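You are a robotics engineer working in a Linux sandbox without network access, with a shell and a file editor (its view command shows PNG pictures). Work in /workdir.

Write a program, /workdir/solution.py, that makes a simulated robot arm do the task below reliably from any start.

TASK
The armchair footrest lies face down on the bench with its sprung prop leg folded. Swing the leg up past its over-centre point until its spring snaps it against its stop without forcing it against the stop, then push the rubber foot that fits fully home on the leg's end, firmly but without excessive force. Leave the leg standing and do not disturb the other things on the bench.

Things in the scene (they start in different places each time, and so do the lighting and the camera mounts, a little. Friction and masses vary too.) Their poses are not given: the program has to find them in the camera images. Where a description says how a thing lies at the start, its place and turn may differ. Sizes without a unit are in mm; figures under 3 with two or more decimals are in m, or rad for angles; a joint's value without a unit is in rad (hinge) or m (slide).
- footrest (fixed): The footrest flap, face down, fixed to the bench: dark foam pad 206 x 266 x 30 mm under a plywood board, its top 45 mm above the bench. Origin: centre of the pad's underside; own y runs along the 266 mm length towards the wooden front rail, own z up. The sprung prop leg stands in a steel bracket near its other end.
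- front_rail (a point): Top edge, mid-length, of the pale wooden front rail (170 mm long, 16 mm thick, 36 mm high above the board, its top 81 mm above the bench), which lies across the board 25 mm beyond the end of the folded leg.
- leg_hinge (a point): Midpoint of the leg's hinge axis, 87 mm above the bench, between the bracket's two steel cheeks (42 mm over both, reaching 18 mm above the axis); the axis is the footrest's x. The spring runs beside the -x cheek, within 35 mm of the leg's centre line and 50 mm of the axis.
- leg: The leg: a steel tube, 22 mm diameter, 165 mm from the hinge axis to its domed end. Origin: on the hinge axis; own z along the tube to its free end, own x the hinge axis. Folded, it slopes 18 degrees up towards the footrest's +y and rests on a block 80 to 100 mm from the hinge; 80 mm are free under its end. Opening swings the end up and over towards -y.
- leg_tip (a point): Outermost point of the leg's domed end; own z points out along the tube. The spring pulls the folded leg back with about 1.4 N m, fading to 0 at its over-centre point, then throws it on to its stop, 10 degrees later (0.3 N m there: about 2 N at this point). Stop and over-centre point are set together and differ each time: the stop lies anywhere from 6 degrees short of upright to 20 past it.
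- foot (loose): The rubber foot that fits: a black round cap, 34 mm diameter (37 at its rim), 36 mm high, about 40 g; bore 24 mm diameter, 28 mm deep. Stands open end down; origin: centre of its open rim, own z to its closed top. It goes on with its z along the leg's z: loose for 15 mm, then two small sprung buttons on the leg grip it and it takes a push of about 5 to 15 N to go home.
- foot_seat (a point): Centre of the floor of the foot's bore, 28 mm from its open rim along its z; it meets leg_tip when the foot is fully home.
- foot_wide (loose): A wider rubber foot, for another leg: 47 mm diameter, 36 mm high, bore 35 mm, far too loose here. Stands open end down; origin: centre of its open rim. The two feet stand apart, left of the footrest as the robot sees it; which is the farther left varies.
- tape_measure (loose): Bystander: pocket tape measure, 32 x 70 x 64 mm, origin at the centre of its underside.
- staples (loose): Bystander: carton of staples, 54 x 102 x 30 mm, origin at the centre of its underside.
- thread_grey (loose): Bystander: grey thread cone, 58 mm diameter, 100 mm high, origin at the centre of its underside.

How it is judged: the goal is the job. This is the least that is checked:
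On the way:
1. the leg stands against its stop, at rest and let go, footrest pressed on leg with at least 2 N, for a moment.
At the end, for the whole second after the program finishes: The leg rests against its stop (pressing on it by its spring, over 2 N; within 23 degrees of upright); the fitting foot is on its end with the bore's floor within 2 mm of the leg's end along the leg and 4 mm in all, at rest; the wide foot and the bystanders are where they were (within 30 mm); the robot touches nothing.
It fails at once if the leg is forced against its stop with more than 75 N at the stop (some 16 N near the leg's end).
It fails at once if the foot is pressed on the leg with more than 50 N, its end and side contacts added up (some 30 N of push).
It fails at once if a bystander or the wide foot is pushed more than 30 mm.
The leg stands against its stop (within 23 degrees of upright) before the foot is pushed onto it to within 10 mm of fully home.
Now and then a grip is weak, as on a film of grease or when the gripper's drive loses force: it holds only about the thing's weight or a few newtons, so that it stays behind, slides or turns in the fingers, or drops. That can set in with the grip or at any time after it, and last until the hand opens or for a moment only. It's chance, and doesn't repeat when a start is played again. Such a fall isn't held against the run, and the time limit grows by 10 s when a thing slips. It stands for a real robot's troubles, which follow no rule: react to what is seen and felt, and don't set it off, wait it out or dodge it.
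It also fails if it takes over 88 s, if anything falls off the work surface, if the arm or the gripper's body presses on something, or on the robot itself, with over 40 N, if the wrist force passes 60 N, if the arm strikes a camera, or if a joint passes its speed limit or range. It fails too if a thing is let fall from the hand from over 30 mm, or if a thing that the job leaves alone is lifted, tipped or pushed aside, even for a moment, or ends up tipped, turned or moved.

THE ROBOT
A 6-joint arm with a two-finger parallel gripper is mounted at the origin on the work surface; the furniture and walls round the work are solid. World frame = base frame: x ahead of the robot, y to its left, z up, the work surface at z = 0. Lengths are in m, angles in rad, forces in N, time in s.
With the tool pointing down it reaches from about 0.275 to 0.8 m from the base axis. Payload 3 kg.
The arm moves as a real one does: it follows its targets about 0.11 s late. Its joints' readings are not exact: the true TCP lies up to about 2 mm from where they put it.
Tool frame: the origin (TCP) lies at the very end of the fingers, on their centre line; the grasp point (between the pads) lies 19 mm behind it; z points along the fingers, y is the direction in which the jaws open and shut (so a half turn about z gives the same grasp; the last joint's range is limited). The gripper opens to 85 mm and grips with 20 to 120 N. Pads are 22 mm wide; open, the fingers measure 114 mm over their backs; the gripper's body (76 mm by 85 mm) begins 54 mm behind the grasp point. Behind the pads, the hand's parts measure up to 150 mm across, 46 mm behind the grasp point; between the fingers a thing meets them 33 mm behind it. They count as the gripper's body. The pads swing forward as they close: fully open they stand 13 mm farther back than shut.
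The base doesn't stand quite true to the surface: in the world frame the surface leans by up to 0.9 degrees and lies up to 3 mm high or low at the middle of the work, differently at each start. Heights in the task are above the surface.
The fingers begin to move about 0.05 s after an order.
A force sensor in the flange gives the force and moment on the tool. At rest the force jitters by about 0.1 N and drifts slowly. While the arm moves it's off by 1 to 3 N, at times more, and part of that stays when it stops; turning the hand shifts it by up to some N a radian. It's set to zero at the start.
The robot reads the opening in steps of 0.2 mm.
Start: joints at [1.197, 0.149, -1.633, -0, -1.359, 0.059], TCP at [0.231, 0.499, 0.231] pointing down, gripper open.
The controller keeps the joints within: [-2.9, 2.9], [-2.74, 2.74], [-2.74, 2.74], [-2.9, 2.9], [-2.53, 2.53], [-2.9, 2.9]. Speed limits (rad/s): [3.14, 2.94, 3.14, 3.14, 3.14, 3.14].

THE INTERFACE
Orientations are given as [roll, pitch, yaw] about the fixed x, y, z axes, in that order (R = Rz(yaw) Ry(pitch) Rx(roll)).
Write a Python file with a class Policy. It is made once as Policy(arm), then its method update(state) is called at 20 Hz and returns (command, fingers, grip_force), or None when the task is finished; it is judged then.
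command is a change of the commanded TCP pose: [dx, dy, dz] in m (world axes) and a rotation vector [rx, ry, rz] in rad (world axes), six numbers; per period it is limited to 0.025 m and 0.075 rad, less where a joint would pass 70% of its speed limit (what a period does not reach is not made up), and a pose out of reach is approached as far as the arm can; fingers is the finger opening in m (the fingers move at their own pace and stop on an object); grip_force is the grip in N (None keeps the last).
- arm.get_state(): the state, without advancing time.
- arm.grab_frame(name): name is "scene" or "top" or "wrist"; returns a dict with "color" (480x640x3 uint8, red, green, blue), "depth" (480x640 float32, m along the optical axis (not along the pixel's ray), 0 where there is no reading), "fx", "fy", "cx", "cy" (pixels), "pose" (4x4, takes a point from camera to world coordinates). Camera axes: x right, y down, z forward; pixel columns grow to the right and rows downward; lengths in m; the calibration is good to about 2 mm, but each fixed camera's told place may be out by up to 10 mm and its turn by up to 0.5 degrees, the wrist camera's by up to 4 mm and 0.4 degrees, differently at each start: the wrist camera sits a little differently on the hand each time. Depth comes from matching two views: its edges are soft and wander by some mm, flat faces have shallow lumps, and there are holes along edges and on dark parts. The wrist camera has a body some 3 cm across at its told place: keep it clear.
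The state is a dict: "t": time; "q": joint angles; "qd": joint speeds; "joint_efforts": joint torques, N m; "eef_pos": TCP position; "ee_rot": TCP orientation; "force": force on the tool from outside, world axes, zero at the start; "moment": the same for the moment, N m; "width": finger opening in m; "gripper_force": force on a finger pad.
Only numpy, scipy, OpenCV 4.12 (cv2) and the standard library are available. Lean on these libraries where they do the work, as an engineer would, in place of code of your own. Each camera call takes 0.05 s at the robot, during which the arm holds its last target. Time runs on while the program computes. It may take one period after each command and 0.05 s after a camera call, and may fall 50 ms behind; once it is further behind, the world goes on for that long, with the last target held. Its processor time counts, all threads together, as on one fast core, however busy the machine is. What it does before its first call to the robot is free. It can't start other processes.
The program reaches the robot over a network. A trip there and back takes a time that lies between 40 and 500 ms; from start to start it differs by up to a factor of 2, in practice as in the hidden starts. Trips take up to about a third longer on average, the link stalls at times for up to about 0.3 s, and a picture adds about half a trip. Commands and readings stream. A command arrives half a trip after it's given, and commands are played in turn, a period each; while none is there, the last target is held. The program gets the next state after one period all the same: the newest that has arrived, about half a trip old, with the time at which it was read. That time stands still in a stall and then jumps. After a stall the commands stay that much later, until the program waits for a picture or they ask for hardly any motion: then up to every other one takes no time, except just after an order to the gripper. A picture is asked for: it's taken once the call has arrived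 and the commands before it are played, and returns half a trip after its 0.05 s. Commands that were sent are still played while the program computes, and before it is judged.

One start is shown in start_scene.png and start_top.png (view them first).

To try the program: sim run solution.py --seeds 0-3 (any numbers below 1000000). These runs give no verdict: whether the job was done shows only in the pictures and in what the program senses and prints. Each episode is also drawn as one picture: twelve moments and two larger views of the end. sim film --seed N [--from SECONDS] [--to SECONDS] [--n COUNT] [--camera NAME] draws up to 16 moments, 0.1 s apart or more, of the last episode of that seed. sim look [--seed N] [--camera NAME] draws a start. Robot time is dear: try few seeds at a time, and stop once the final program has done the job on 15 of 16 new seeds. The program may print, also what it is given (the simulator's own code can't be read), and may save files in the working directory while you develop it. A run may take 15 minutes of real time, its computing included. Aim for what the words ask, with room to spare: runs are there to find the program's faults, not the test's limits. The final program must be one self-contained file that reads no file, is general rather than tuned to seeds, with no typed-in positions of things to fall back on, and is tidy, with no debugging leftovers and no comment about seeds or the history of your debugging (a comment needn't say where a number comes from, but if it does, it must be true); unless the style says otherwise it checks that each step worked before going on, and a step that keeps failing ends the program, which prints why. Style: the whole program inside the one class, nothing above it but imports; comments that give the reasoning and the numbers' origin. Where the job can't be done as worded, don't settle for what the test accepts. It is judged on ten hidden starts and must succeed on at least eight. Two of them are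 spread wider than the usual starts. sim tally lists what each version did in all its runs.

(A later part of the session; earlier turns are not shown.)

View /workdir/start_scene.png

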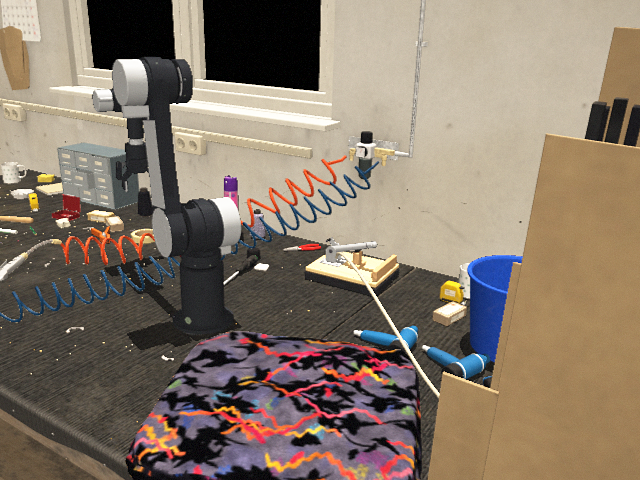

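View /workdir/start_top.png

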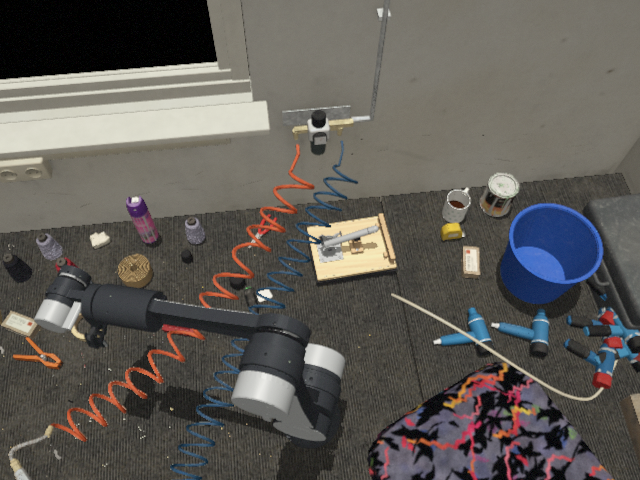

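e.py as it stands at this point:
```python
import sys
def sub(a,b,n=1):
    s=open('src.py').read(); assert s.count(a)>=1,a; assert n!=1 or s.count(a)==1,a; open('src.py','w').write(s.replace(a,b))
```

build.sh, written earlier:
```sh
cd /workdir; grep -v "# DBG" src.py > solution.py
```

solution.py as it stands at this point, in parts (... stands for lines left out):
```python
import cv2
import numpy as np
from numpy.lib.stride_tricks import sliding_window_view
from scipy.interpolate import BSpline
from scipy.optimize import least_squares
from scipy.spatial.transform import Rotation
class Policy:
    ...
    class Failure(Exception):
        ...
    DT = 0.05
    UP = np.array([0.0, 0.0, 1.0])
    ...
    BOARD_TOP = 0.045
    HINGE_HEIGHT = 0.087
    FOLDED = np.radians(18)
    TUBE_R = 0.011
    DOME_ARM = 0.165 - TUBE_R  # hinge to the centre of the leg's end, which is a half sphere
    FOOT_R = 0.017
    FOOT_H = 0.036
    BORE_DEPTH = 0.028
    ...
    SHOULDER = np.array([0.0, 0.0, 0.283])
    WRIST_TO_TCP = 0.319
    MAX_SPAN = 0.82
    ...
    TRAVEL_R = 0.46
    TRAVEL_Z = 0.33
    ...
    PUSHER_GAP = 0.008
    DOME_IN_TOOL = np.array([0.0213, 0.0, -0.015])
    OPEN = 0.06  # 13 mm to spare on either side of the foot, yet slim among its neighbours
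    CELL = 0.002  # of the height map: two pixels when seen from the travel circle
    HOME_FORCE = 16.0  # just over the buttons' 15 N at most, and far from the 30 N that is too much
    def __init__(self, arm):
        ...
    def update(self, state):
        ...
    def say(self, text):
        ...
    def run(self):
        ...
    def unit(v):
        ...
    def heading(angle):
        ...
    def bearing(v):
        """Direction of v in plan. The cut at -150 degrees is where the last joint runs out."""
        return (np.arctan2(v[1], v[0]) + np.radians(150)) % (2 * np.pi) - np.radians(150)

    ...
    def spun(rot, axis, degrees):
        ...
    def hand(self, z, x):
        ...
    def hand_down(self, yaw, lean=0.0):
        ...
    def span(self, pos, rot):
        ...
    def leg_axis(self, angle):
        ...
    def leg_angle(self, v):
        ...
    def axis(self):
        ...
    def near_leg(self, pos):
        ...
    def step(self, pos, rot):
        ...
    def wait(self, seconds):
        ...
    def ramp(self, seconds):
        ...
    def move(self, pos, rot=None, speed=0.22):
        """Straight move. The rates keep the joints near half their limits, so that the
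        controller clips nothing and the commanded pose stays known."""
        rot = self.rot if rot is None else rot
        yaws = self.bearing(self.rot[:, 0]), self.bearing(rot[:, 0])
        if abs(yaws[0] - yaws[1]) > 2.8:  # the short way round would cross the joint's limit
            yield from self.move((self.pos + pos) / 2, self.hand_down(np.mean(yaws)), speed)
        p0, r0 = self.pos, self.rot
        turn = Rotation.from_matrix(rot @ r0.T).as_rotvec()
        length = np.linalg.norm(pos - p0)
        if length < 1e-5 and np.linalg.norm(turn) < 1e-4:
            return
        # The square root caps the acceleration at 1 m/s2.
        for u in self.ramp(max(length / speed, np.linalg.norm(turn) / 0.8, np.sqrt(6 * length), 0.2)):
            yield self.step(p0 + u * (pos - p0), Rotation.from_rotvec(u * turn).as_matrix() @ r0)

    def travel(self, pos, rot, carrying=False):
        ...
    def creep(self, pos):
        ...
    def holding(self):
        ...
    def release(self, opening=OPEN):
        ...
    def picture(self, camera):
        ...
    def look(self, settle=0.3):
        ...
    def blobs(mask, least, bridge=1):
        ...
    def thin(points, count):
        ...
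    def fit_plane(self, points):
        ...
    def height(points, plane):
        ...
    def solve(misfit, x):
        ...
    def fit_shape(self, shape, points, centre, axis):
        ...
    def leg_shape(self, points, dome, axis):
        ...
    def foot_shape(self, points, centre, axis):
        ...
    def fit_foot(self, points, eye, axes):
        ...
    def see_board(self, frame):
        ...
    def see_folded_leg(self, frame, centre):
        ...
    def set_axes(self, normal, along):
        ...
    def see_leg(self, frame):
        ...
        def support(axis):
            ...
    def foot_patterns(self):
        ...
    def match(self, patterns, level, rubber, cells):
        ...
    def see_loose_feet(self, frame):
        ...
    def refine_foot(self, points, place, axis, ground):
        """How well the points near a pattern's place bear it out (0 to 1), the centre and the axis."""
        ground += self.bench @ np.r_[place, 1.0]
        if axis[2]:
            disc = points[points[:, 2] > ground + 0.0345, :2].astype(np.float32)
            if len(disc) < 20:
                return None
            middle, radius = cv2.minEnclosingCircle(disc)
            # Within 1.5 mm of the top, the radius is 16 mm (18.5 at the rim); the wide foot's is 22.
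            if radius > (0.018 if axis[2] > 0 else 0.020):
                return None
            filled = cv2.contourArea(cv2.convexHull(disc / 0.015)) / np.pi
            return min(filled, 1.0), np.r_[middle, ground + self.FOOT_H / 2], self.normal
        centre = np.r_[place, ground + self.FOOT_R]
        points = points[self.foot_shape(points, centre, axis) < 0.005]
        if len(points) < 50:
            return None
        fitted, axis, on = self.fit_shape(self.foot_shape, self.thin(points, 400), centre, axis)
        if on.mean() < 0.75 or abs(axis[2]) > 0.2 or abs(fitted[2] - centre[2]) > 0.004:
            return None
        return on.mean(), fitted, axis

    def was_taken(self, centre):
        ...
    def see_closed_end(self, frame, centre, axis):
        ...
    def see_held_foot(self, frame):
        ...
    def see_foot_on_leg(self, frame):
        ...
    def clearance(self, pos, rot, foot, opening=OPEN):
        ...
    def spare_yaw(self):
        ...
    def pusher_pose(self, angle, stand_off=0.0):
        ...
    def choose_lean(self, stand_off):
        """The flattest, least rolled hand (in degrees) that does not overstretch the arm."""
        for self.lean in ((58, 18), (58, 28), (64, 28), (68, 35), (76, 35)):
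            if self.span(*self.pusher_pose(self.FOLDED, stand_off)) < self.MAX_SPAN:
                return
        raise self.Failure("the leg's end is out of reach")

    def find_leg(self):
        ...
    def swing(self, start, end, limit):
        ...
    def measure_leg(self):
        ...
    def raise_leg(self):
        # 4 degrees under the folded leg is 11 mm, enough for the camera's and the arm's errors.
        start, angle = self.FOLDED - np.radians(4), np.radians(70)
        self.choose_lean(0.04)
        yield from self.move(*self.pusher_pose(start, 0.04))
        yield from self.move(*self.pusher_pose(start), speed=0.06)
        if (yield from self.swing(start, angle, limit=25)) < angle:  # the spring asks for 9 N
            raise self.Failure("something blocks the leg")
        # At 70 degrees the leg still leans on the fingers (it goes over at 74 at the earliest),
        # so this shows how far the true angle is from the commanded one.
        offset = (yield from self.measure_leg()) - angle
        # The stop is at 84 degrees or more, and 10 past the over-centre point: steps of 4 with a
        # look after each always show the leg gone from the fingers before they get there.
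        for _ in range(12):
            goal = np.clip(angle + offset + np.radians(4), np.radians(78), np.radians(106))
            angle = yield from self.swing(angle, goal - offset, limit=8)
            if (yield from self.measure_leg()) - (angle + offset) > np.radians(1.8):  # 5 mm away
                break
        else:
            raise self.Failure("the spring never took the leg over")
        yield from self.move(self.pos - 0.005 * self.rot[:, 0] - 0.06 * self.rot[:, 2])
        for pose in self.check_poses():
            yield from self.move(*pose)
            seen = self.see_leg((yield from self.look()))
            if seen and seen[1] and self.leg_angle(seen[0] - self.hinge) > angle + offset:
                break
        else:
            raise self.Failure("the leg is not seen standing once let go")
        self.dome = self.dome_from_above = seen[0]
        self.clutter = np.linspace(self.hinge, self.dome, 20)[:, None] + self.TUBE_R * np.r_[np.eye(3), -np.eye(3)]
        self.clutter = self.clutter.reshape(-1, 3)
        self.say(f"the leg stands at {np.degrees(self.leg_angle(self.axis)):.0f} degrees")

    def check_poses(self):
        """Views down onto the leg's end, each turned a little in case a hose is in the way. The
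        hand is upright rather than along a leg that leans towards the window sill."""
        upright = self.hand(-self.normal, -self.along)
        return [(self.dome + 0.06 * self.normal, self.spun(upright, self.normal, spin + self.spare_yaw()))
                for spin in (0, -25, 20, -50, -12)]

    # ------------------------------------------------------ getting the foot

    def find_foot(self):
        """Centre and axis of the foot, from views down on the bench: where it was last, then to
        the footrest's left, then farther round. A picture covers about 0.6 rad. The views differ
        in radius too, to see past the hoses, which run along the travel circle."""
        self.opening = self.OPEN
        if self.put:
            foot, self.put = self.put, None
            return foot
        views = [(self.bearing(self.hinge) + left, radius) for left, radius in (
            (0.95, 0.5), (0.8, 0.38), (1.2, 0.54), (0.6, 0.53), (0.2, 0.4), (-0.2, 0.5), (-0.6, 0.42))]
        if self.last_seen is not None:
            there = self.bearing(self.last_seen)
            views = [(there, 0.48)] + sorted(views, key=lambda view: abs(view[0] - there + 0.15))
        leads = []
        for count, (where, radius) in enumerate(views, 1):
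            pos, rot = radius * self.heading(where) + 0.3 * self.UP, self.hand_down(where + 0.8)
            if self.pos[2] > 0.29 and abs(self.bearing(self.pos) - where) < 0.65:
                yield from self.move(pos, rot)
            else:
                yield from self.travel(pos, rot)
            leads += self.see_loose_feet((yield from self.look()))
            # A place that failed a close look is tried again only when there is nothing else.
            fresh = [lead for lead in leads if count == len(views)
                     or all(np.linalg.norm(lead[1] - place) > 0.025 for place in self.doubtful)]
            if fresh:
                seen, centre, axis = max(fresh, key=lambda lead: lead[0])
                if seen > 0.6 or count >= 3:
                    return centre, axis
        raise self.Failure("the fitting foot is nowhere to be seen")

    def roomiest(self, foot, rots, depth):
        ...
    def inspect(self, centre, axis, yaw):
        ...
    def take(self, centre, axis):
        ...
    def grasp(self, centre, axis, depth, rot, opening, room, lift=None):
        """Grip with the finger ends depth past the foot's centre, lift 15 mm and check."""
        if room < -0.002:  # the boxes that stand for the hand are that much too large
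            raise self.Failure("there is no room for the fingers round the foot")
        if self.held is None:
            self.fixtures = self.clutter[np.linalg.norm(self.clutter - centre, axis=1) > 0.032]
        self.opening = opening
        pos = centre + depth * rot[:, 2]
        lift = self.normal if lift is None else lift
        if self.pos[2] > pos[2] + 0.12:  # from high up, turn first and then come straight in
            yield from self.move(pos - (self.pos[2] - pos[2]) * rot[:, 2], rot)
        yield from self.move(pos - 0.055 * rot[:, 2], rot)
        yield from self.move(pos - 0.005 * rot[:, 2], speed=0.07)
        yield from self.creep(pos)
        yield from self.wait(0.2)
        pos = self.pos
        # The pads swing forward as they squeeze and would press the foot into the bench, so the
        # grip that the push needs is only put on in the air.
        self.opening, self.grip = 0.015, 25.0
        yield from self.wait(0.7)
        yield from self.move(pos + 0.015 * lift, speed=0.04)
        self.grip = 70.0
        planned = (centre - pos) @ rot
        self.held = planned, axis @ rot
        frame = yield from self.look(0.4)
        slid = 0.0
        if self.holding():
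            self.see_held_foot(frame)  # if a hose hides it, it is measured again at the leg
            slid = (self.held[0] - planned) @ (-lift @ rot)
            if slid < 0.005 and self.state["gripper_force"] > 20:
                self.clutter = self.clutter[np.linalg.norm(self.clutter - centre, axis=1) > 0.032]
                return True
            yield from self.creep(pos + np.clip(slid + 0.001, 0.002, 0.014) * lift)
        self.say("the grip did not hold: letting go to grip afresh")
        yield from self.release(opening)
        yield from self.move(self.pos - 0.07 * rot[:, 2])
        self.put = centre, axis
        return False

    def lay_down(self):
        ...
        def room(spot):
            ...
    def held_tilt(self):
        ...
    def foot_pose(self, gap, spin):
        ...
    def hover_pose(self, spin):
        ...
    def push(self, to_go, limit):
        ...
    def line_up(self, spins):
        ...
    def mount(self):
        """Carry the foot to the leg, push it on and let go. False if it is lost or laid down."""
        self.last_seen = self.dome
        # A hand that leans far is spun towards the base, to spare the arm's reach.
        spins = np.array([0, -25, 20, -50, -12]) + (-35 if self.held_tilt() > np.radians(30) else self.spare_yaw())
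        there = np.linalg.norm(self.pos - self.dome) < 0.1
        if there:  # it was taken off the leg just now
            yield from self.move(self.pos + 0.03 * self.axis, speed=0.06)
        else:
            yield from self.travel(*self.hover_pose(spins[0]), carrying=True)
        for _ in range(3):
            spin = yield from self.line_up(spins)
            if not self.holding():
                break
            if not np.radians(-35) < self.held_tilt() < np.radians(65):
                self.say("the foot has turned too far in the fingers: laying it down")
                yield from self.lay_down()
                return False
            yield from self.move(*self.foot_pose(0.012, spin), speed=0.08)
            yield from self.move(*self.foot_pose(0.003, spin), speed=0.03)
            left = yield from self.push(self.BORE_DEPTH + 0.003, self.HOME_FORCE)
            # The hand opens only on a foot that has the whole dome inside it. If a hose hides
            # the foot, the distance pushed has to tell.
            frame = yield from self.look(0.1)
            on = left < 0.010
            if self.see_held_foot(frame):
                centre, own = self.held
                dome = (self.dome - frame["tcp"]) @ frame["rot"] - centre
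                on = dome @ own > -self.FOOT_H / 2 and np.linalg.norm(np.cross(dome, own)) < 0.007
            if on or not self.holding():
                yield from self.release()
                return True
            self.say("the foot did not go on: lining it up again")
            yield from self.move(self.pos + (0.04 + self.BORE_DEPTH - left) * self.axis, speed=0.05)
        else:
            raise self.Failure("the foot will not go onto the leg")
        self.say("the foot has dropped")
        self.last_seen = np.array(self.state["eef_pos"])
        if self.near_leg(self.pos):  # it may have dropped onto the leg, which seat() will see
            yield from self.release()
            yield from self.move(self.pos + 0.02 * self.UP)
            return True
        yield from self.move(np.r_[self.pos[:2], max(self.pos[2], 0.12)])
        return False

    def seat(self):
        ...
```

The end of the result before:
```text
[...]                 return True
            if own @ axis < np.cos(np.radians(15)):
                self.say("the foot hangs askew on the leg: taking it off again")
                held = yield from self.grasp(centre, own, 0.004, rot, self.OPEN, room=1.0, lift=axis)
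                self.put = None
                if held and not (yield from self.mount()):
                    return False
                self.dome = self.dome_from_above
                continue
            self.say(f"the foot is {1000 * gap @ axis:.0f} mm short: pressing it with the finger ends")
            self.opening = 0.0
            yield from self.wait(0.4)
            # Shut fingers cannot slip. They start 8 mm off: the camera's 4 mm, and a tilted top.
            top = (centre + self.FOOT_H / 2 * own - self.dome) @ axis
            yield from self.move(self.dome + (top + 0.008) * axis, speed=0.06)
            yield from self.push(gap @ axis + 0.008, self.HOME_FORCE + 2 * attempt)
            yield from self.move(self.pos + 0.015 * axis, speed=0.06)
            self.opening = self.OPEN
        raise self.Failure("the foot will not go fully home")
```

```bash
cd /workdir; python3 - <<'E'
from e import sub
sub('''        # so this shows how far the true angle is from the commanded one.
        offset = (yield from self.measure_leg()) - angle
''','''        # so this shows how far the true angle is from the commanded one. The camera's and the
        # arm's errors make 3 degrees at most; more would mean that it has gone over already.
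        offset = min((yield from self.measure_leg()) - angle, np.radians(3))
''')
sub('''        for self.lean in ((58, 18), (58, 28), (64, 28), (68, 35), (76, 35)):
''','''        for lean in ((58, 18), (58, 28), (64, 28), (68, 35), (76, 35)):
            self.lean = lean
''')
sub("# the boxes that stand for the hand are that much too large","# the boxes that stand for the hand are about that much too large")
sub("# Within 1.5 mm of the top, the radius is 16 mm (18.5 at the rim); the wide foot's is 22.","# So near its rounded top the radius is about 15 mm (the rim's 18.5); the wide foot's is 6.5 more.")
sub("in radius too, to see past the hoses, which run along the travel circle.","in radius too, to see past the hoses from either side.")
sub("The cut at -150 degrees is where the last joint runs out.","The cut is at -150 degrees, which the hand never turns through.")
sub('''        if abs(yaws[0] - yaws[1]) > 2.8:  # the short way round would cross the joint's limit''','''        if abs(yaws[0] - yaws[1]) > 2.8:  # the short way round might cross the last joint's limit''')
E
sh build.sh; awk 'length>120' solution.py; sim run solution.py --seeds 100-107
```

```text
seed 100: ran (41.31 s)
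  peaks (forces smoothed over 0.04 s; joint_speed as a share of its limit): {'wrist_N': 19.06, 'joint_speed': 0.49}
  printed:
    [ 16.8 s] the leg stands at 110 degrees
    [ 37.4 s] pushed with 16 N, 3 N to the side
    [ 40.0 s] from the leg's tip to the bore's floor it measures -0.7 mm
    [ 40.0 s] done: the leg stands and the foot is home
seed 101: ran (38.68 s)
  peaks (forces smoothed over 0.04 s; joint_speed as a share of its limit): {'wrist_N': 16.68, 'joint_speed': 0.39}
  printed:
    [ 14.6 s] the leg stands at 92 degrees
    [ 34.9 s] pushed with 16 N, 2 N to the side
    [ 37.4 s] from the leg's tip to the bore's floor it measures -0.9 mm
    [ 37.4 s] done: the leg stands and the foot is home
seed 102: ran (42.08 s, 0.05 s of it while the program computed)
  peaks (forces smoothed over 0.04 s; joint_speed as a share of its limit): {'wrist_N': 18.12, 'joint_speed': 0.37}
  printed:
    [ 17.6 s] the leg stands at 102 degrees
    [ 38.2 s] pushed with 16 N, 4 N to the side
    [ 40.8 s] from the leg's tip to the bore's floor it measures -1.1 mm
    [ 40.8 s] done: the leg stands and the foot is home
seed 103: ran (41.63 s, 0.18 s of it while the program computed)
  peaks (forces smoothed over 0.04 s; joint_speed as a share of its limit): {'wrist_N': 17.22, 'joint_speed': 0.4}
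  printed:
    [ 17.1 s] the leg stands at 107 degrees
    [ 37.7 s] pushed with 16 N, 4 N to the side
    [ 40.3 s] from the leg's tip to the bore's floor it measures -0.6 mm
    [ 40.3 s] done: the leg stands and the foot is home
seed 104: ran (44.93 s, 0.05 s of it while the program computed)
  peaks (forces smoothed over 0.04 s; joint_speed as a share of its limit): {'wrist_N': 17.37, 'joint_speed': 0.48}
  printed:
    [ 14.4 s] the leg stands at 94 degrees
    [ 36.9 s] pushed with 16 N, 4 N to the side
    [ 43.6 s] from the leg's tip to the bore's floor it measures -0.2 mm
    [ 43.6 s] done: the leg stands and the foot is home
seed 105: ran (39.63 s, 0.12 s of it while the program computed)
  peaks (forces smoothed over 0.04 s; joint_speed as a share of its limit): {'wrist_N': 17.12, 'joint_speed': 0.39}
  printed:
    [ 15.3 s] the leg stands at 94 degrees
    [ 35.8 s] pushed with 16 N, 3 N to the side
    [ 38.3 s] from the leg's tip to the bore's floor it measures -0.6 mm
    [ 38.3 s] done: the leg stands and the foot is home
seed 106: ran (46.25 s, 0.15 s of it while the program computed)
  peaks (forces smoothed over 0.04 s; joint_speed as a share of its limit): {'wrist_N': 16.36, 'joint_speed': 0.39}
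  printed:
    [ 17.6 s] the leg stands at 110 degrees
    [ 37.9 s] pushed with 16 N, 3 N to the side
    [ 44.9 s] from the leg's tip to the bore's floor it measures -1.6 mm
    [ 44.9 s] done: the leg stands and the foot is home
seed 107: ran (39.9 s, 0.17 s of it while the program computed)
  peaks (forces smoothed over 0.04 s; joint_speed as a share of its limit): {'wrist_N': 17.66, 'joint_speed': 0.39}
  printed:
    [ 15.7 s] the leg stands at 97 degrees
    [ 36.1 s] pushed with 16 N, 3 N to the side
    [ 38.6 s] from the leg's tip to the bore's floor it measures -0.7 mm
    [ 38.6 s] done: the leg stands and the foot is home
seed 100 drawn, picture: /workdir/pics/film_42_100.png
seed 101 drawn, picture: /workdir/pics/film_42_101.png
seed 102 drawn, picture: /workdir/pics/film_42_102.png
seed 103 drawn, picture: /workdir/pics/film_42_103.png
seed 104 drawn, picture: /workdir/pics/film_42_104.png
seed 105 drawn, picture: /workdir/pics/film_42_105.png
seed 106 drawn, picture: /workdir/pics/film_42_106.png
seed 107 drawn, picture: /workdir/pics/film_42_107.png
8 run
```

```bash
cd /workdir; cat > ends.py <<'E'
import cv2,numpy as np,sys,glob,os
t=[]
for s in range(int(sys.argv[1]),int(sys.argv[2])+1):
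    i=cv2.imread(max(glob.glob('pics/film_*_%d.png'%s),key=os.path.getmtime))[675:]
    im=np.hstack([cv2.resize(i[:,:600],(440,330)),cv2.resize(i[110:330,720:1080],(540,330),interpolation=cv2.INTER_CUBIC)])
    im=(255*(im/255.)**.7).astype('u1');cv2.putText(im,str(s),(5,40),0,.8,(0,255,255),2);t.append(im)
cv2.imwrite('a.png',np.vstack([np.hstack(t[k:k+2]) for k in range(0,len(t),2)]))
E
python3 ends.py 100 107
```

View /workdir/a.png

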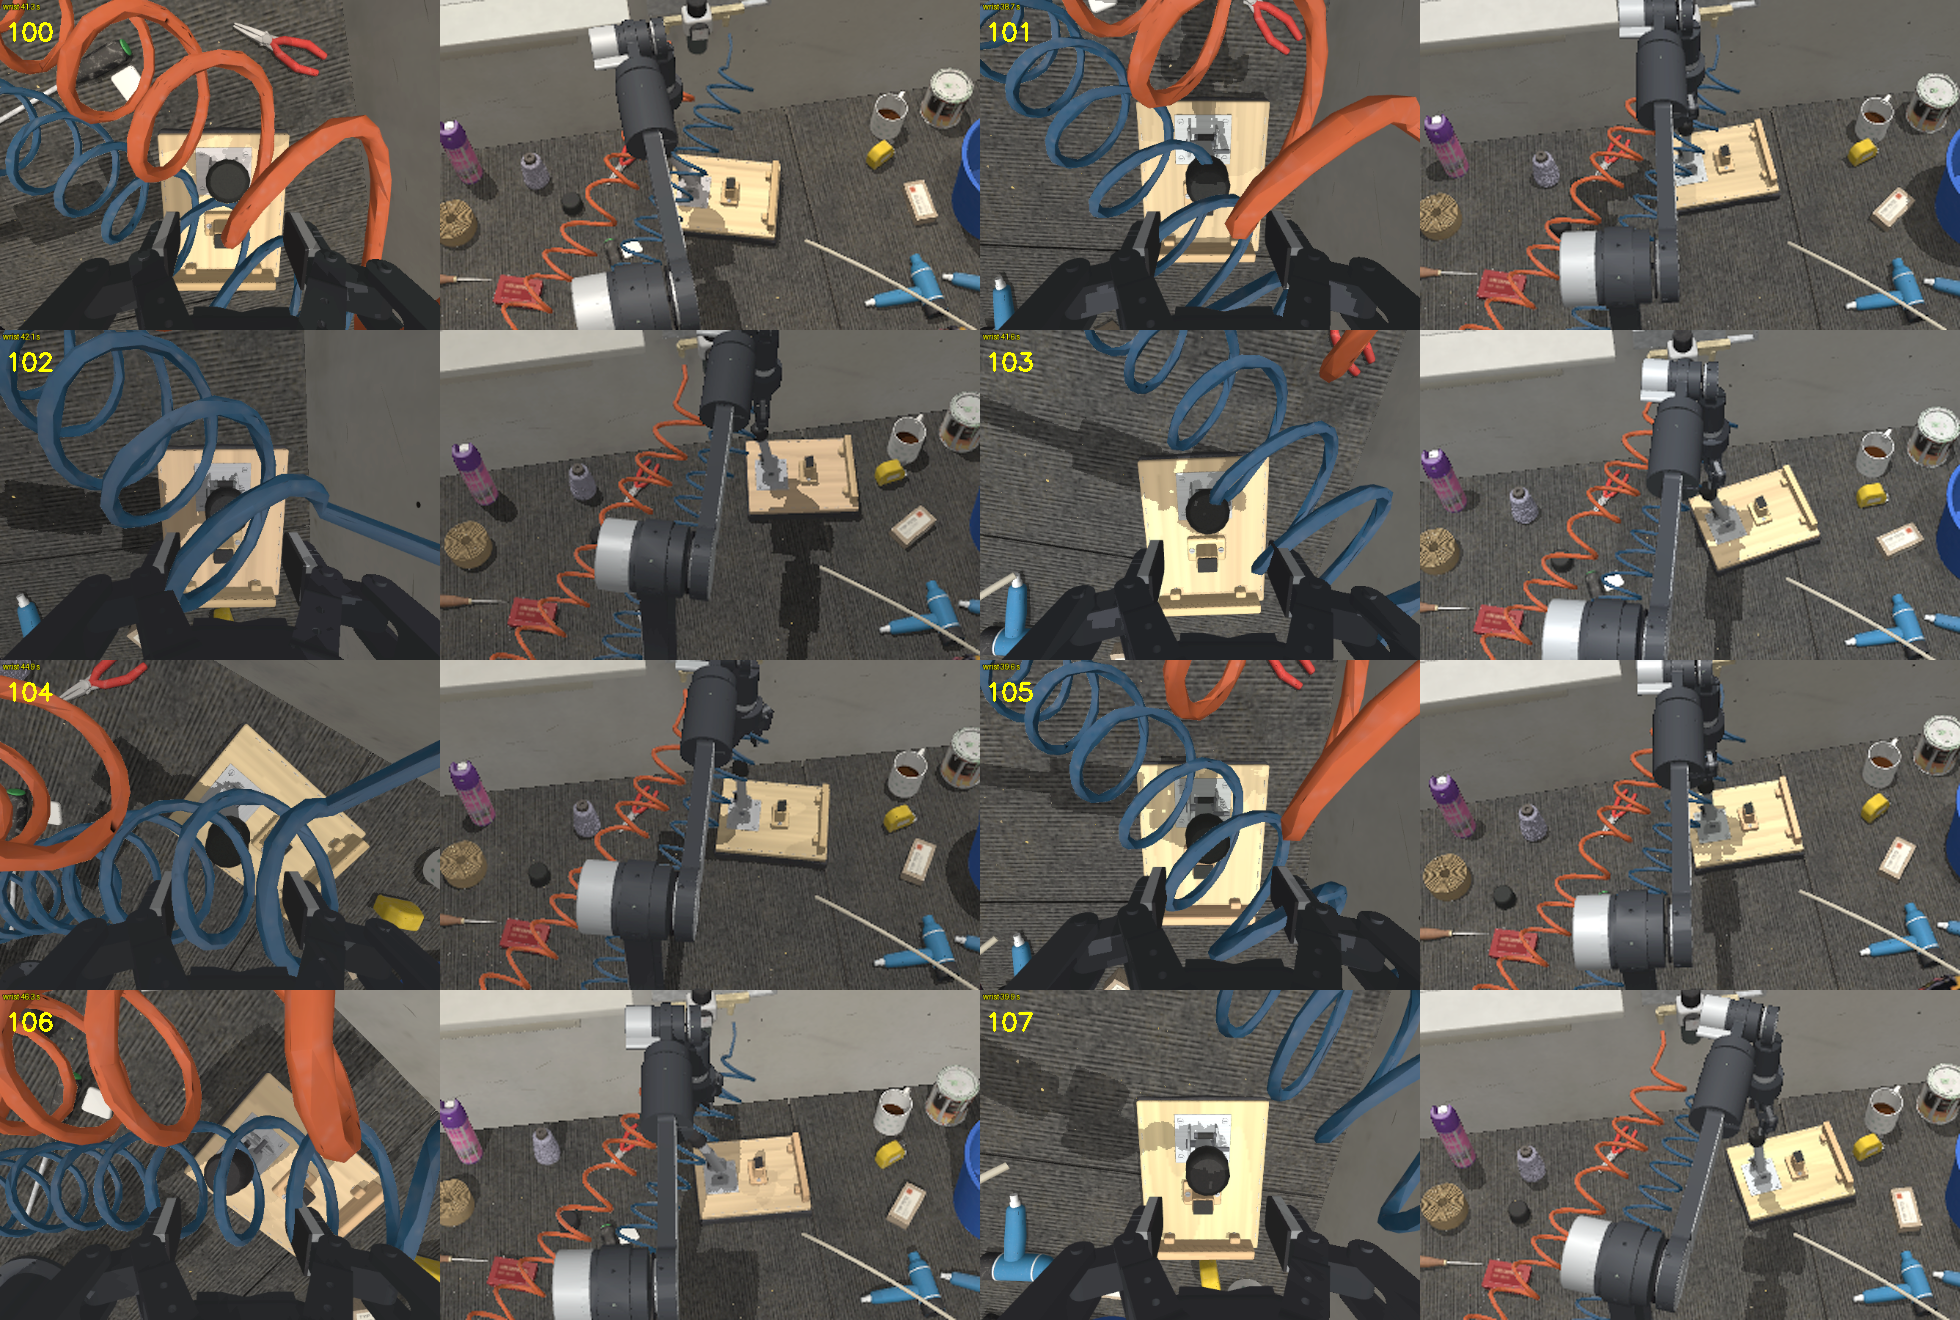

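```bash
cd /workdir; python3 - <<'E'
from e import sub
s=open('src.py').read()
def between(a,b): i=s.index(a); return s[i:s.index(b,i)]
sub(between('''        for pose in self.check_poses():
''','''        self.clutter = np.linspace('''),'''        beside = self.pos, self.rot
        for pose in self.check_poses():
            yield from self.move(*pose)
            seen = self.see_leg((yield from self.look()))
            if seen and seen[1]:
                self.dome = seen[0]
                break
        else:  # a hose covers the dome from above; from beside it the tube shows too
            yield from self.move(*beside)
            yield from self.measure_leg()
        if self.leg_angle(self.axis) < angle + offset:
            raise self.Failure("the leg did not stay up once let go")
        self.dome_from_above = self.dome
''')
sub(between('    def check_poses(','    # ------------------------------------------------------ getting'),'''    def spins(self):
        """Turns (degrees) about the leg to try in order, in case a hose is in the way. They keep
        the camera heading between 45 degrees (the wall) and 120 (the last joint's range)."""
        return np.r_[self.spare_yaw(), np.array([62, 118, 100, 45, 78]) - np.degrees(self.bearing(-self.along))]

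    def check_poses(self):
        """Views down onto the leg's end. The hand is upright rather than along a leg that leans
        towards the window sill."""
        upright = self.hand(-self.normal, -self.along)
        return [(self.dome + 0.06 * self.normal, self.spun(upright, self.normal, spin)) for spin in self.spins()]

''')
sub("np.array([0, -25, 20, -50, -12]) + (-35 if self.held_tilt() > np.radians(30) else self.spare_yaw())","self.spins() - (35 if self.held_tilt() > np.radians(30) else 0)")
E
sh build.sh; awk 'length>120' solution.py; sim run solution.py --seeds 200-207 | grep -v "drawn\|printed"; python3 ends.py 200 207
```

View /workdir/a.png

```text
seed 200: ran (44.2 s, 0.05 s of it while the program computed)
  peaks (forces smoothed over 0.04 s; joint_speed as a share of its limit): {'wrist_N': 16.9, 'joint_speed': 0.4}
    [ 16.5 s] the leg stands at 99 degrees
    [ 40.3 s] pushed with 16 N, 3 N to the side
    [ 42.9 s] from the leg's tip to the bore's floor it measures -0.6 mm
    [ 42.9 s] done: the leg stands and the foot is home
seed 201: ran (48.18 s, 0.1 s of it while the program computed)
  peaks (forces smoothed over 0.04 s; joint_speed as a share of its limit): {'wrist_N': 16.38, 'joint_speed': 0.38}
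    [ 16.6 s] the leg stands at 102 degrees
    [ 38.1 s] pushed with 2 N, 1 N to the side
    [ 40.7 s] the foot is 3 mm short: pressing it with the finger ends
    [ 45.0 s] pushed with 16 N, 2 N to the side
    [ 46.8 s] from the leg's tip to the bore's floor it measures -0.9 mm
    [ 46.8 s] done: the leg stands and the foot is home
seed 202: ran (38.55 s, 0.06 s of it while the program computed)
  peaks (forces smoothed over 0.04 s; joint_speed as a share of its limit): {'wrist_N': 17.23, 'joint_speed': 0.4}
    [ 14.5 s] the leg stands at 92 degrees
    [ 34.9 s] pushed with 16 N, 3 N to the side
    [ 37.2 s] from the leg's tip to the bore's floor it measures -0.9 mm
    [ 37.2 s] done: the leg stands and the foot is home
seed 203: ran (40.4 s, 0.25 s of it while the program computed)
  peaks (forces smoothed over 0.04 s; joint_speed as a share of its limit): {'wrist_N': 18.67, 'joint_speed': 0.38}
    [ 14.4 s] the leg stands at 92 degrees
    [ 36.7 s] pushed with 16 N, 4 N to the side
    [ 39.1 s] from the leg's tip to the bore's floor it measures -0.7 mm
    [ 39.1 s] done: the leg stands and the foot is home
seed 204: ran (39.82 s, 0.17 s of it while the program computed)
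  peaks (forces smoothed over 0.04 s; joint_speed as a share of its limit): {'wrist_N': 16.34, 'joint_speed': 0.37}
    [ 13.2 s] the leg stands at 84 degrees
    [ 36.0 s] pushed with 16 N, 2 N to the side
    [ 38.5 s] from the leg's tip to the bore's floor it measures -0.9 mm
    [ 38.5 s] done: the leg stands and the foot is home
seed 205: ran (38.84 s, 0.16 s of it while the program computed)
  peaks (forces smoothed over 0.04 s; joint_speed as a share of its limit): {'wrist_N': 18.07, 'joint_speed': 0.37}
    [ 14.6 s] the leg stands at 96 degrees
    [ 34.9 s] pushed with 16 N, 4 N to the side
    [ 37.5 s] from the leg's tip to the bore's floor it measures -2.0 mm
    [ 37.5 s] done: the leg stands and the foot is home
seed 206: ran (41.58 s, 0.28 s of it while the program computed)
  peaks (forces smoothed over 0.04 s; joint_speed as a share of its limit): {'wrist_N': 16.96, 'joint_speed': 0.38}
    [ 17.4 s] the leg stands at 108 degrees
    [ 37.6 s] pushed with 16 N, 4 N to the side
    [ 40.2 s] from the leg's tip to the bore's floor it measures -0.7 mm
    [ 40.2 s] done: the leg stands and the foot is home
seed 207: ran (43.55 s, 0.11 s of it while the program computed)
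  peaks (forces smoothed over 0.04 s; joint_speed as a share of its limit): {'wrist_N': 19.75, 'joint_speed': 0.4}
    [ 17.8 s] the leg stands at 106 degrees
    [ 39.6 s] pushed with 17 N, 3 N to the side
    [ 42.2 s] from the leg's tip to the bore's floor it measures -0.7 mm
    [ 42.2 s] done: the leg stands and the foot is home
8 run
```

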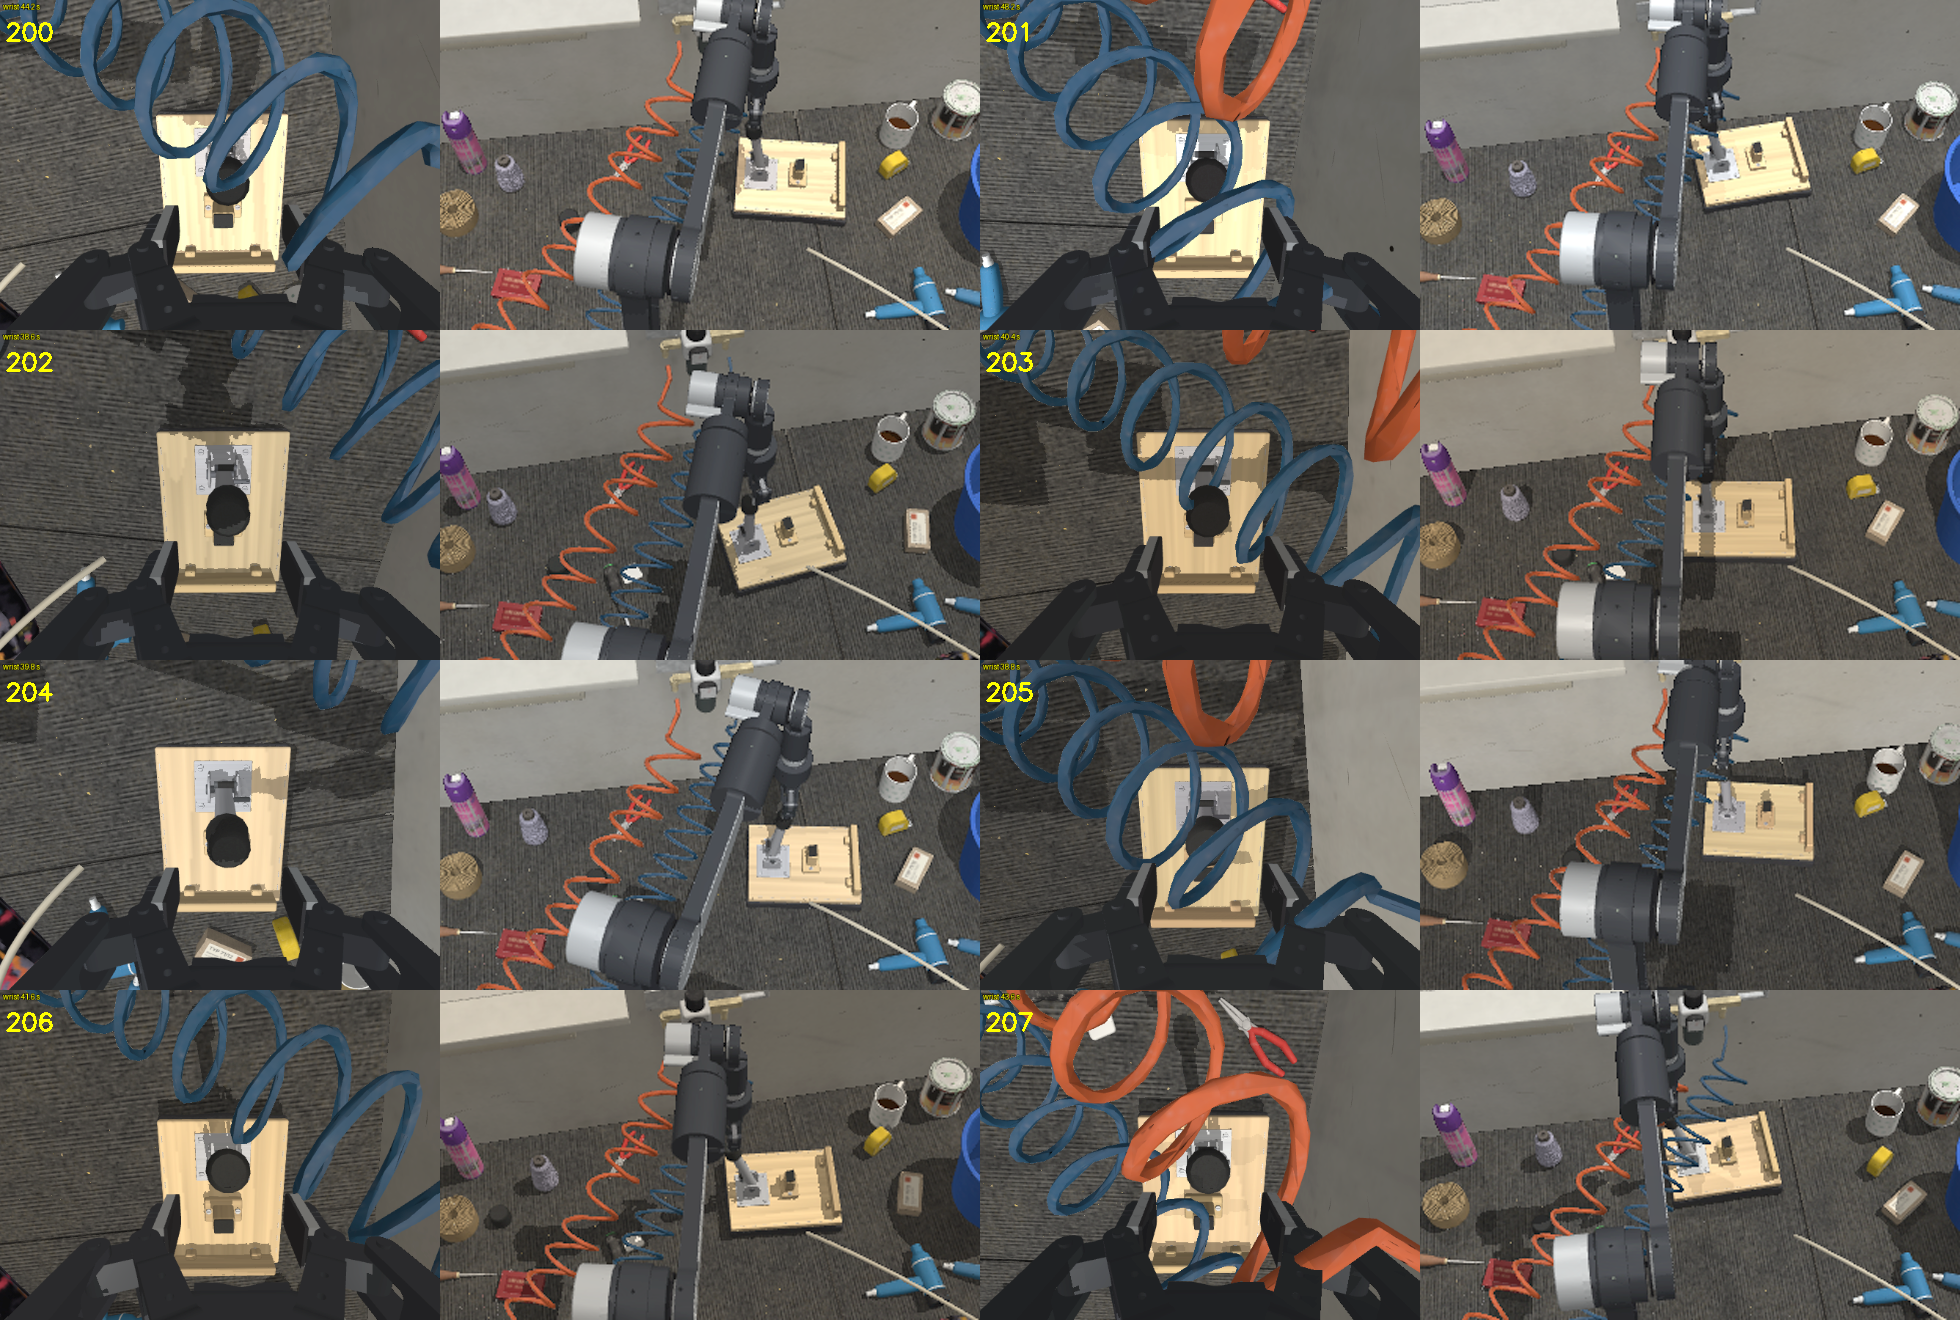

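```bash
cd /workdir; sim run solution.py --seeds 208-215 | grep -v "drawn\|printed"; python3 ends.py 208 215; sim tally | tail -20
```

View /workdir/a.png

```text
seed 208: ran (44.67 s, 0.2 s of it while the program computed)
  peaks (forces smoothed over 0.04 s; joint_speed as a share of its limit): {'wrist_N': 16.5, 'joint_speed': 0.38}
    [ 19.1 s] the leg stands at 109 degrees
    [ 40.8 s] pushed with 16 N, 4 N to the side
    [ 43.4 s] from the leg's tip to the bore's floor it measures -0.3 mm
    [ 43.4 s] done: the leg stands and the foot is home
seed 209: ran (39.38 s, 0.11 s of it while the program computed)
  peaks (forces smoothed over 0.04 s; joint_speed as a share of its limit): {'wrist_N': 17.72, 'joint_speed': 0.48}
    [ 13.7 s] the leg stands at 89 degrees
    [ 35.7 s] pushed with 16 N, 3 N to the side
    [ 38.1 s] from the leg's tip to the bore's floor it measures -0.5 mm
    [ 38.1 s] done: the leg stands and the foot is home
seed 210: ran (42.56 s, 0.21 s of it while the program computed)
  peaks (forces smoothed over 0.04 s; joint_speed as a share of its limit): {'wrist_N': 16.32, 'joint_speed': 0.41}
    [ 13.1 s] the leg stands at 85 degrees
    [ 37.2 s] pushed with 16 N, 2 N to the side
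    [ 41.2 s] from the leg's tip to the bore's floor it measures -1.9 mm
    [ 41.2 s] done: the leg stands and the foot is home
seed 211: ran (42.81 s, 0.05 s of it while the program computed)
  peaks (forces smoothed over 0.04 s; joint_speed as a share of its limit): {'wrist_N': 16.54, 'joint_speed': 0.52}
    [ 14.4 s] the leg stands at 93 degrees
    [ 39.0 s] pushed with 16 N, 2 N to the side
    [ 41.5 s] from the leg's tip to the bore's floor it measures -0.8 mm
    [ 41.5 s] done: the leg stands and the foot is home
seed 212: ran (37.95 s, 0.25 s of it while the program computed)
  peaks (forces smoothed over 0.04 s; joint_speed as a share of its limit): {'wrist_N': 15.67, 'joint_speed': 0.39}
    [ 14.3 s] the leg stands at 89 degrees
    [ 34.2 s] pushed with 16 N, 3 N to the side
    [ 36.6 s] from the leg's tip to the bore's floor it measures -0.8 mm
    [ 36.6 s] done: the leg stands and the foot is home
seed 213: ran (41.28 s, 0.24 s of it while the program computed)
  peaks (forces smoothed over 0.04 s; joint_speed as a share of its limit): {'wrist_N': 16.62, 'joint_speed': 0.5}
    [ 14.3 s] the leg stands at 95 degrees
    [ 37.5 s] pushed with 16 N, 3 N to the side
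    [ 40.0 s] from the leg's tip to the bore's floor it measures -0.9 mm
    [ 40.0 s] done: the leg stands and the foot is home
seed 214: ran (42.13 s, 0.11 s of it while the program computed)
  peaks (forces smoothed over 0.04 s; joint_speed as a share of its limit): {'wrist_N': 17.73, 'joint_speed': 0.55}
    [ 15.7 s] the leg stands at 97 degrees
    [ 38.2 s] pushed with 16 N, 4 N to the side
    [ 40.8 s] from the leg's tip to the bore's floor it measures -0.5 mm
    [ 40.8 s] done: the leg stands and the foot is home
seed 215: ran (40.84 s, 0.45 s of it while the program computed)
  peaks (forces smoothed over 0.04 s; joint_speed as a share of its limit): {'wrist_N': 18.17, 'joint_speed': 0.39}
    [ 16.3 s] the leg stands at 98 degrees
    [ 36.9 s] pushed with 17 N, 4 N to the side
    [ 39.5 s] from the leg's tip to the bore's floor it measures -0.5 mm
    [ 39.5 s] done: the leg stands and the foot is home
8 run
versions 1-6: 16 runs
version 7, dev.py: 8 runs, on seeds 3,5-11; peak wrist force 24 N, highest fall 0 mm, largest shift of a thing to be left alone 0 mm
version 8, dev.py: 2 runs, on seeds 12-13; peak wrist force 16 N, highest fall 262 mm, largest shift of a thing to be left alone 25 mm
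version 9, dev.py: 1 runs, on seeds 14; peak wrist force 60 N, highest fall 36 mm, largest shift of a thing to be left alone 0 mm
version 10, dev.py: 1 runs, on seeds 15; peak wrist force 11 N, highest fall 0 mm, largest shift of a thing to be left alone 0 mm
version 11, dev.py: 1 runs, on seeds 16; peak wrist force 12 N, highest fall 98 mm, largest shift of a thing to be left alone 0 mm
version 12, dev.py: 1 runs, on seeds 12; peak wrist force 12 N, highest fall 270 mm, largest shift of a thing to be left alone 0 mm
version 13, dev.py: 1 runs, on seeds 15; peak wrist force 18 N, highest fall 0 mm, largest shift of a thing to be left alone 0 mm
version 14, dev.py: 1 runs, on seeds 14; peak wrist force 17 N, highest fall 39 mm, largest shift of a thing to be left alone 0 mm
version 15, dev.py: 1 runs, on seeds 16; peak wrist force 17 N, highest fall 99 mm, largest shift of a thing to be left alone 0 mm
version 16, dev.py: 1 runs, on seeds 12; peak wrist force 17 N, highest fall 258 mm, largest shift of a thing to be left alone 0 mm
version 17, solution.py: 8 runs, on seeds 100-107; peak wrist force 19 N, highest fall 0 mm, largest shift of a thing to be left alone 0 mm
version 18, solution.py as it stands: 16 runs, on seeds 200-215; peak wrist force 20 N, highest fall 0 mm, largest shift of a thing to be left alone 0 mm
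```

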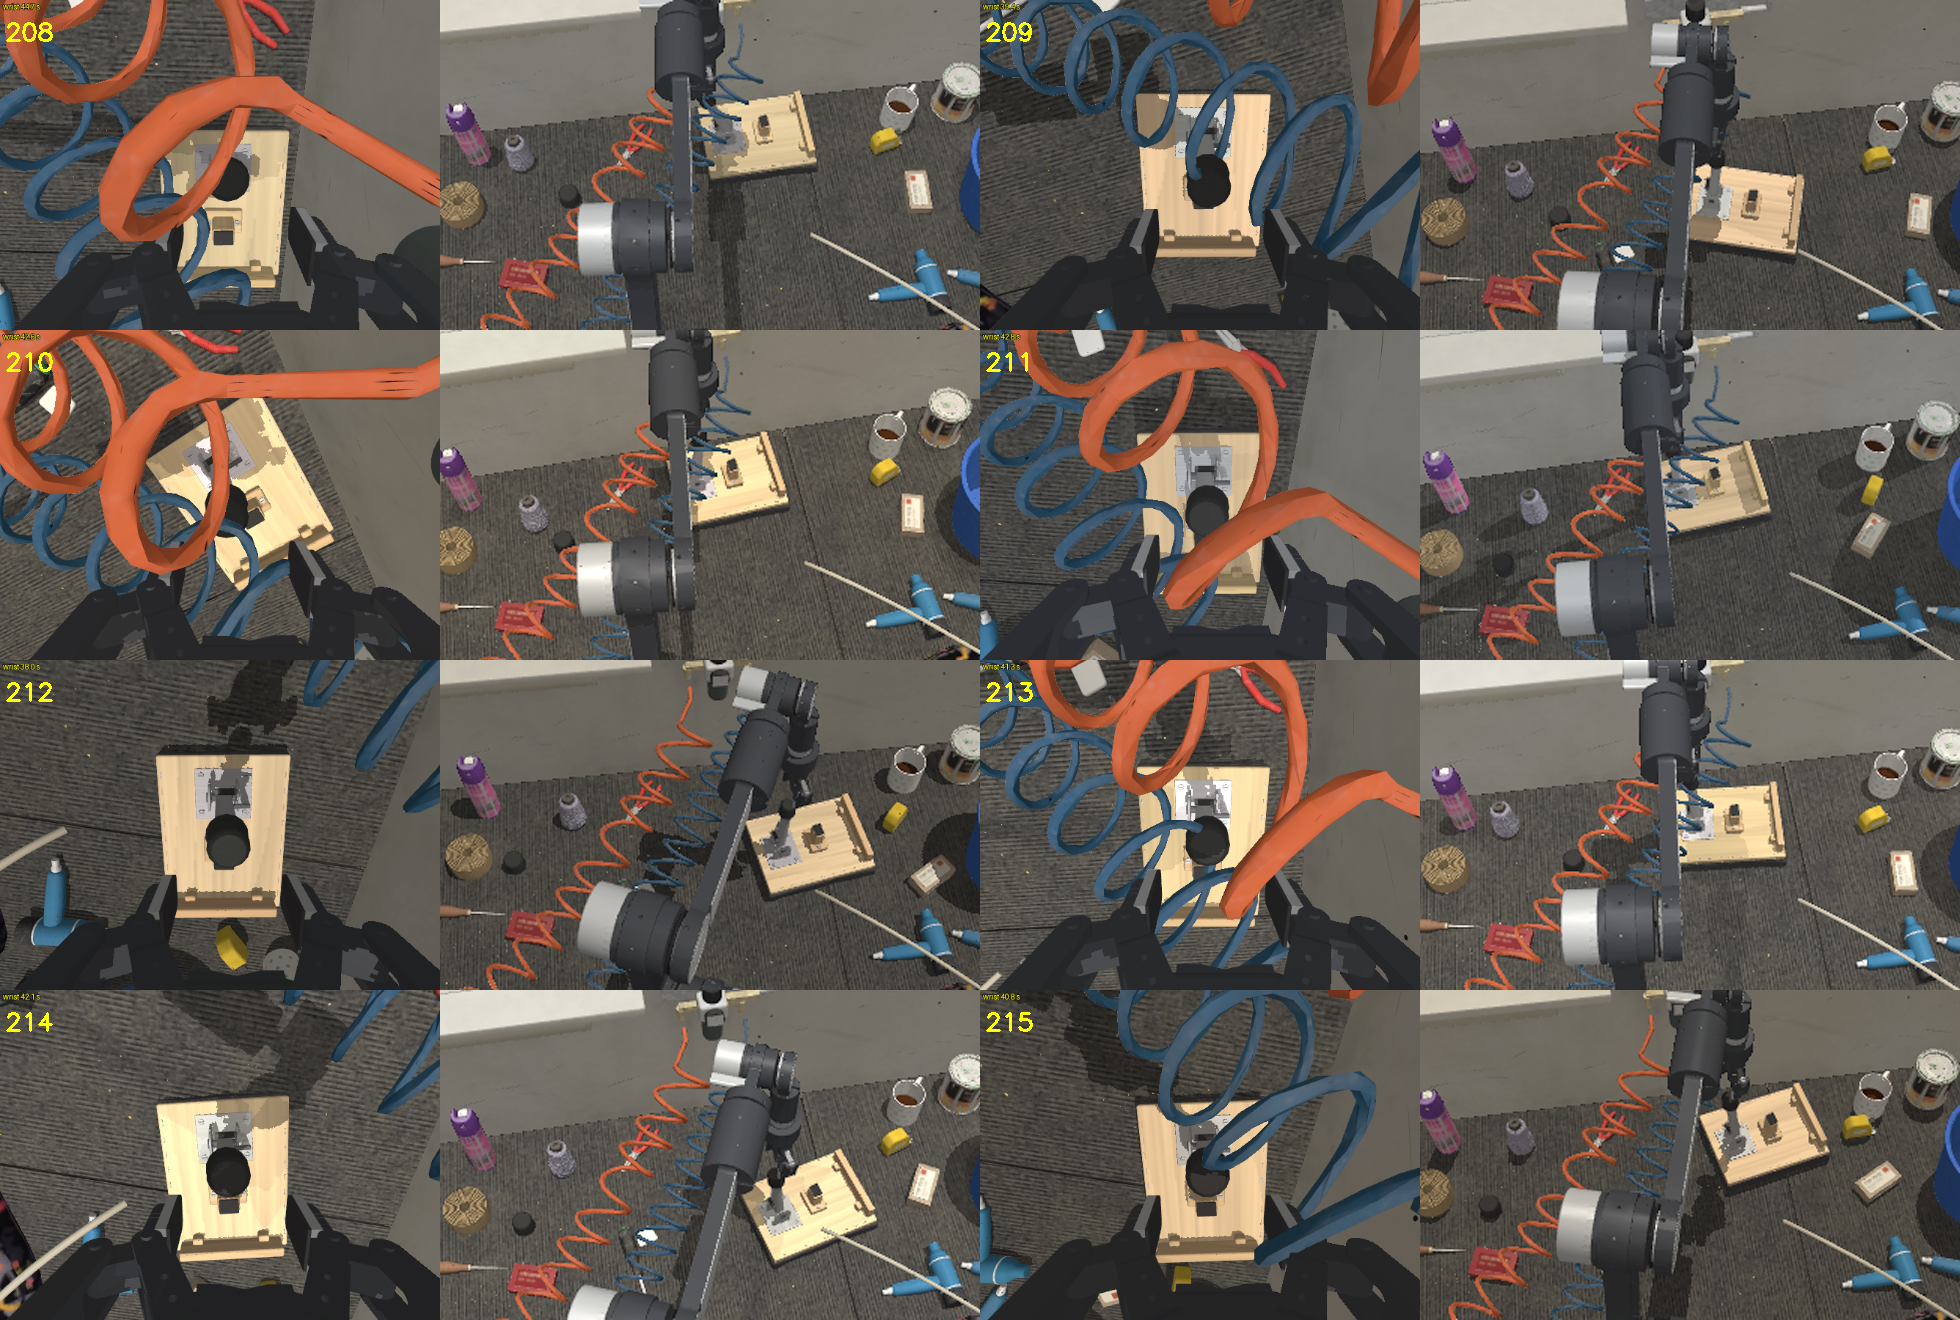

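```bash
cd /workdir; grep -n -i "dbg\|seed\|trace\|pickle\|open(" solution.py; sed -n 1,100p solution.py; wc -l solution.py; for m in $(grep -o "def [a-z_]*" solution.py | cut -c5-); do [ $(grep -c "\.$m\b" solution.py) = 0 ] && echo unused $m; done
```

```text
import cv2
import numpy as np
from numpy.lib.stride_tricks import sliding_window_view
from scipy.interpolate import BSpline
from scipy.optimize import least_squares
from scipy.spatial.transform import Rotation


class Policy:
    """Raises the footrest's sprung leg and pushes the fitting rubber foot home on it.

    The leg is never gripped. The side of the nearly shut fingers pushes its domed end round,
    so the spring is free to take it away at the over-centre point, and the wrist camera sees
    that happen before the fingers can reach the stop. The foot and the leg's end are then
    measured in one and the same picture, which cancels the camera's mounting error, and the
    foot is pushed on under force control.

    Every step is a generator that yields one command per period. Units are m, s, N and rad,
    but for arguments named as degrees.
    """

    class Failure(Exception):
        """A step that could not be made to work; it ends the program."""

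    DT = 0.05
    UP = np.array([0.0, 0.0, 1.0])

    # Sizes from the task description.
    BOARD_TOP = 0.045
    HINGE_HEIGHT = 0.087
    FOLDED = np.radians(18)
    TUBE_R = 0.011
    DOME_ARM = 0.165 - TUBE_R  # hinge to the centre of the leg's end, which is a half sphere
    FOOT_R = 0.017
    FOOT_H = 0.036
    BORE_DEPTH = 0.028

    # Arm geometry fitted to its own joint and TCP readings. Stretched straight it spans 0.88 m
    # from shoulder to wrist, and the elbow may then fold the wrong way.
    SHOULDER = np.array([0.0, 0.0, 0.283])
    WRIST_TO_TCP = 0.319
    MAX_SPAN = 0.82
    # Long moves run on this circle: above the standing leg and the air hoses, and well inside
    # the wall and its window sill.
    TRAVEL_R = 0.46
    TRAVEL_Z = 0.33

    # Two pads 8 mm apart make a 22 mm wide face with a groove in it. The dome rests against
    # it 15 mm from the finger ends, its centre half a pad (11 mm) plus 10.3 mm (its radius
    # less its dip into the groove) off the centre line.
    PUSHER_GAP = 0.008
    DOME_IN_TOOL = np.array([0.0213, 0.0, -0.015])
    OPEN = 0.06  # 13 mm to spare on either side of the foot, yet slim among its neighbours
    CELL = 0.002  # of the height map: two pixels when seen from the travel circle
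    HOME_FORCE = 16.0  # just over the buttons' 15 N at most, and far from the 30 N that is too much

    def __init__(self, arm):
        self.arm = arm
        self.job = None
        self.state = None
        self.pos = self.rot = None  # the commanded TCP pose
        self.opening, self.grip = self.PUSHER_GAP, 40.0
        self.normal = self.along = self.across = None  # footrest axes: up, to the rail, hinge
        self.hinge = self.dome = None
        self.lean = None  # the pushing hand's slope at the start and its roll
        self.held = None  # the foot's centre and axis in the tool frame
        self.dome_from_above = None  # the bare dome, measured from the pose of the final check
        self.last_seen = None  # where to look first for a foot that got away
        self.put = None  # centre and axis of a foot that the hand itself has just left
        self.doubtful = []  # places where a close look did not confirm the foot
        self.clutter = np.zeros((0, 3))
        self.fixtures = np.zeros((0, 3))  # the clutter at the first pick, less the foot
        self.bench = None  # its plane, as fit_plane gives it
        self.patterns = self.foot_patterns()
        self.rows, self.cols = np.mgrid[:480, :640].astype(np.float32)

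    def update(self, state):
        self.state = state
        if self.job is None:
            self.pos = np.array(state["eef_pos"], float)
            self.rot = Rotation.from_euler("xyz", state["ee_rot"]).as_matrix()
            self.job = self.run()
        command = next(self.job, None)
        return None if command is None else (command, self.opening, self.grip)

    def say(self, text):
        print(f"[{self.state['t']:5.1f} s] {text}")

    def run(self):
        try:
            yield from self.find_leg()
            yield from self.raise_leg()
            for _ in range(6):
                foot = yield from self.find_foot()
                if (yield from self.take(*foot)) and (yield from self.mount()) and (yield from self.seat()):
                    self.say("done: the leg stands and the foot is home")
                    return
            raise self.Failure("six tries did not get the foot onto the leg")
        except self.Failure as why:
            self.say(f"giving up: {why}")
1067 solution.py
unused __init__
unused update
unused support
unused room
```

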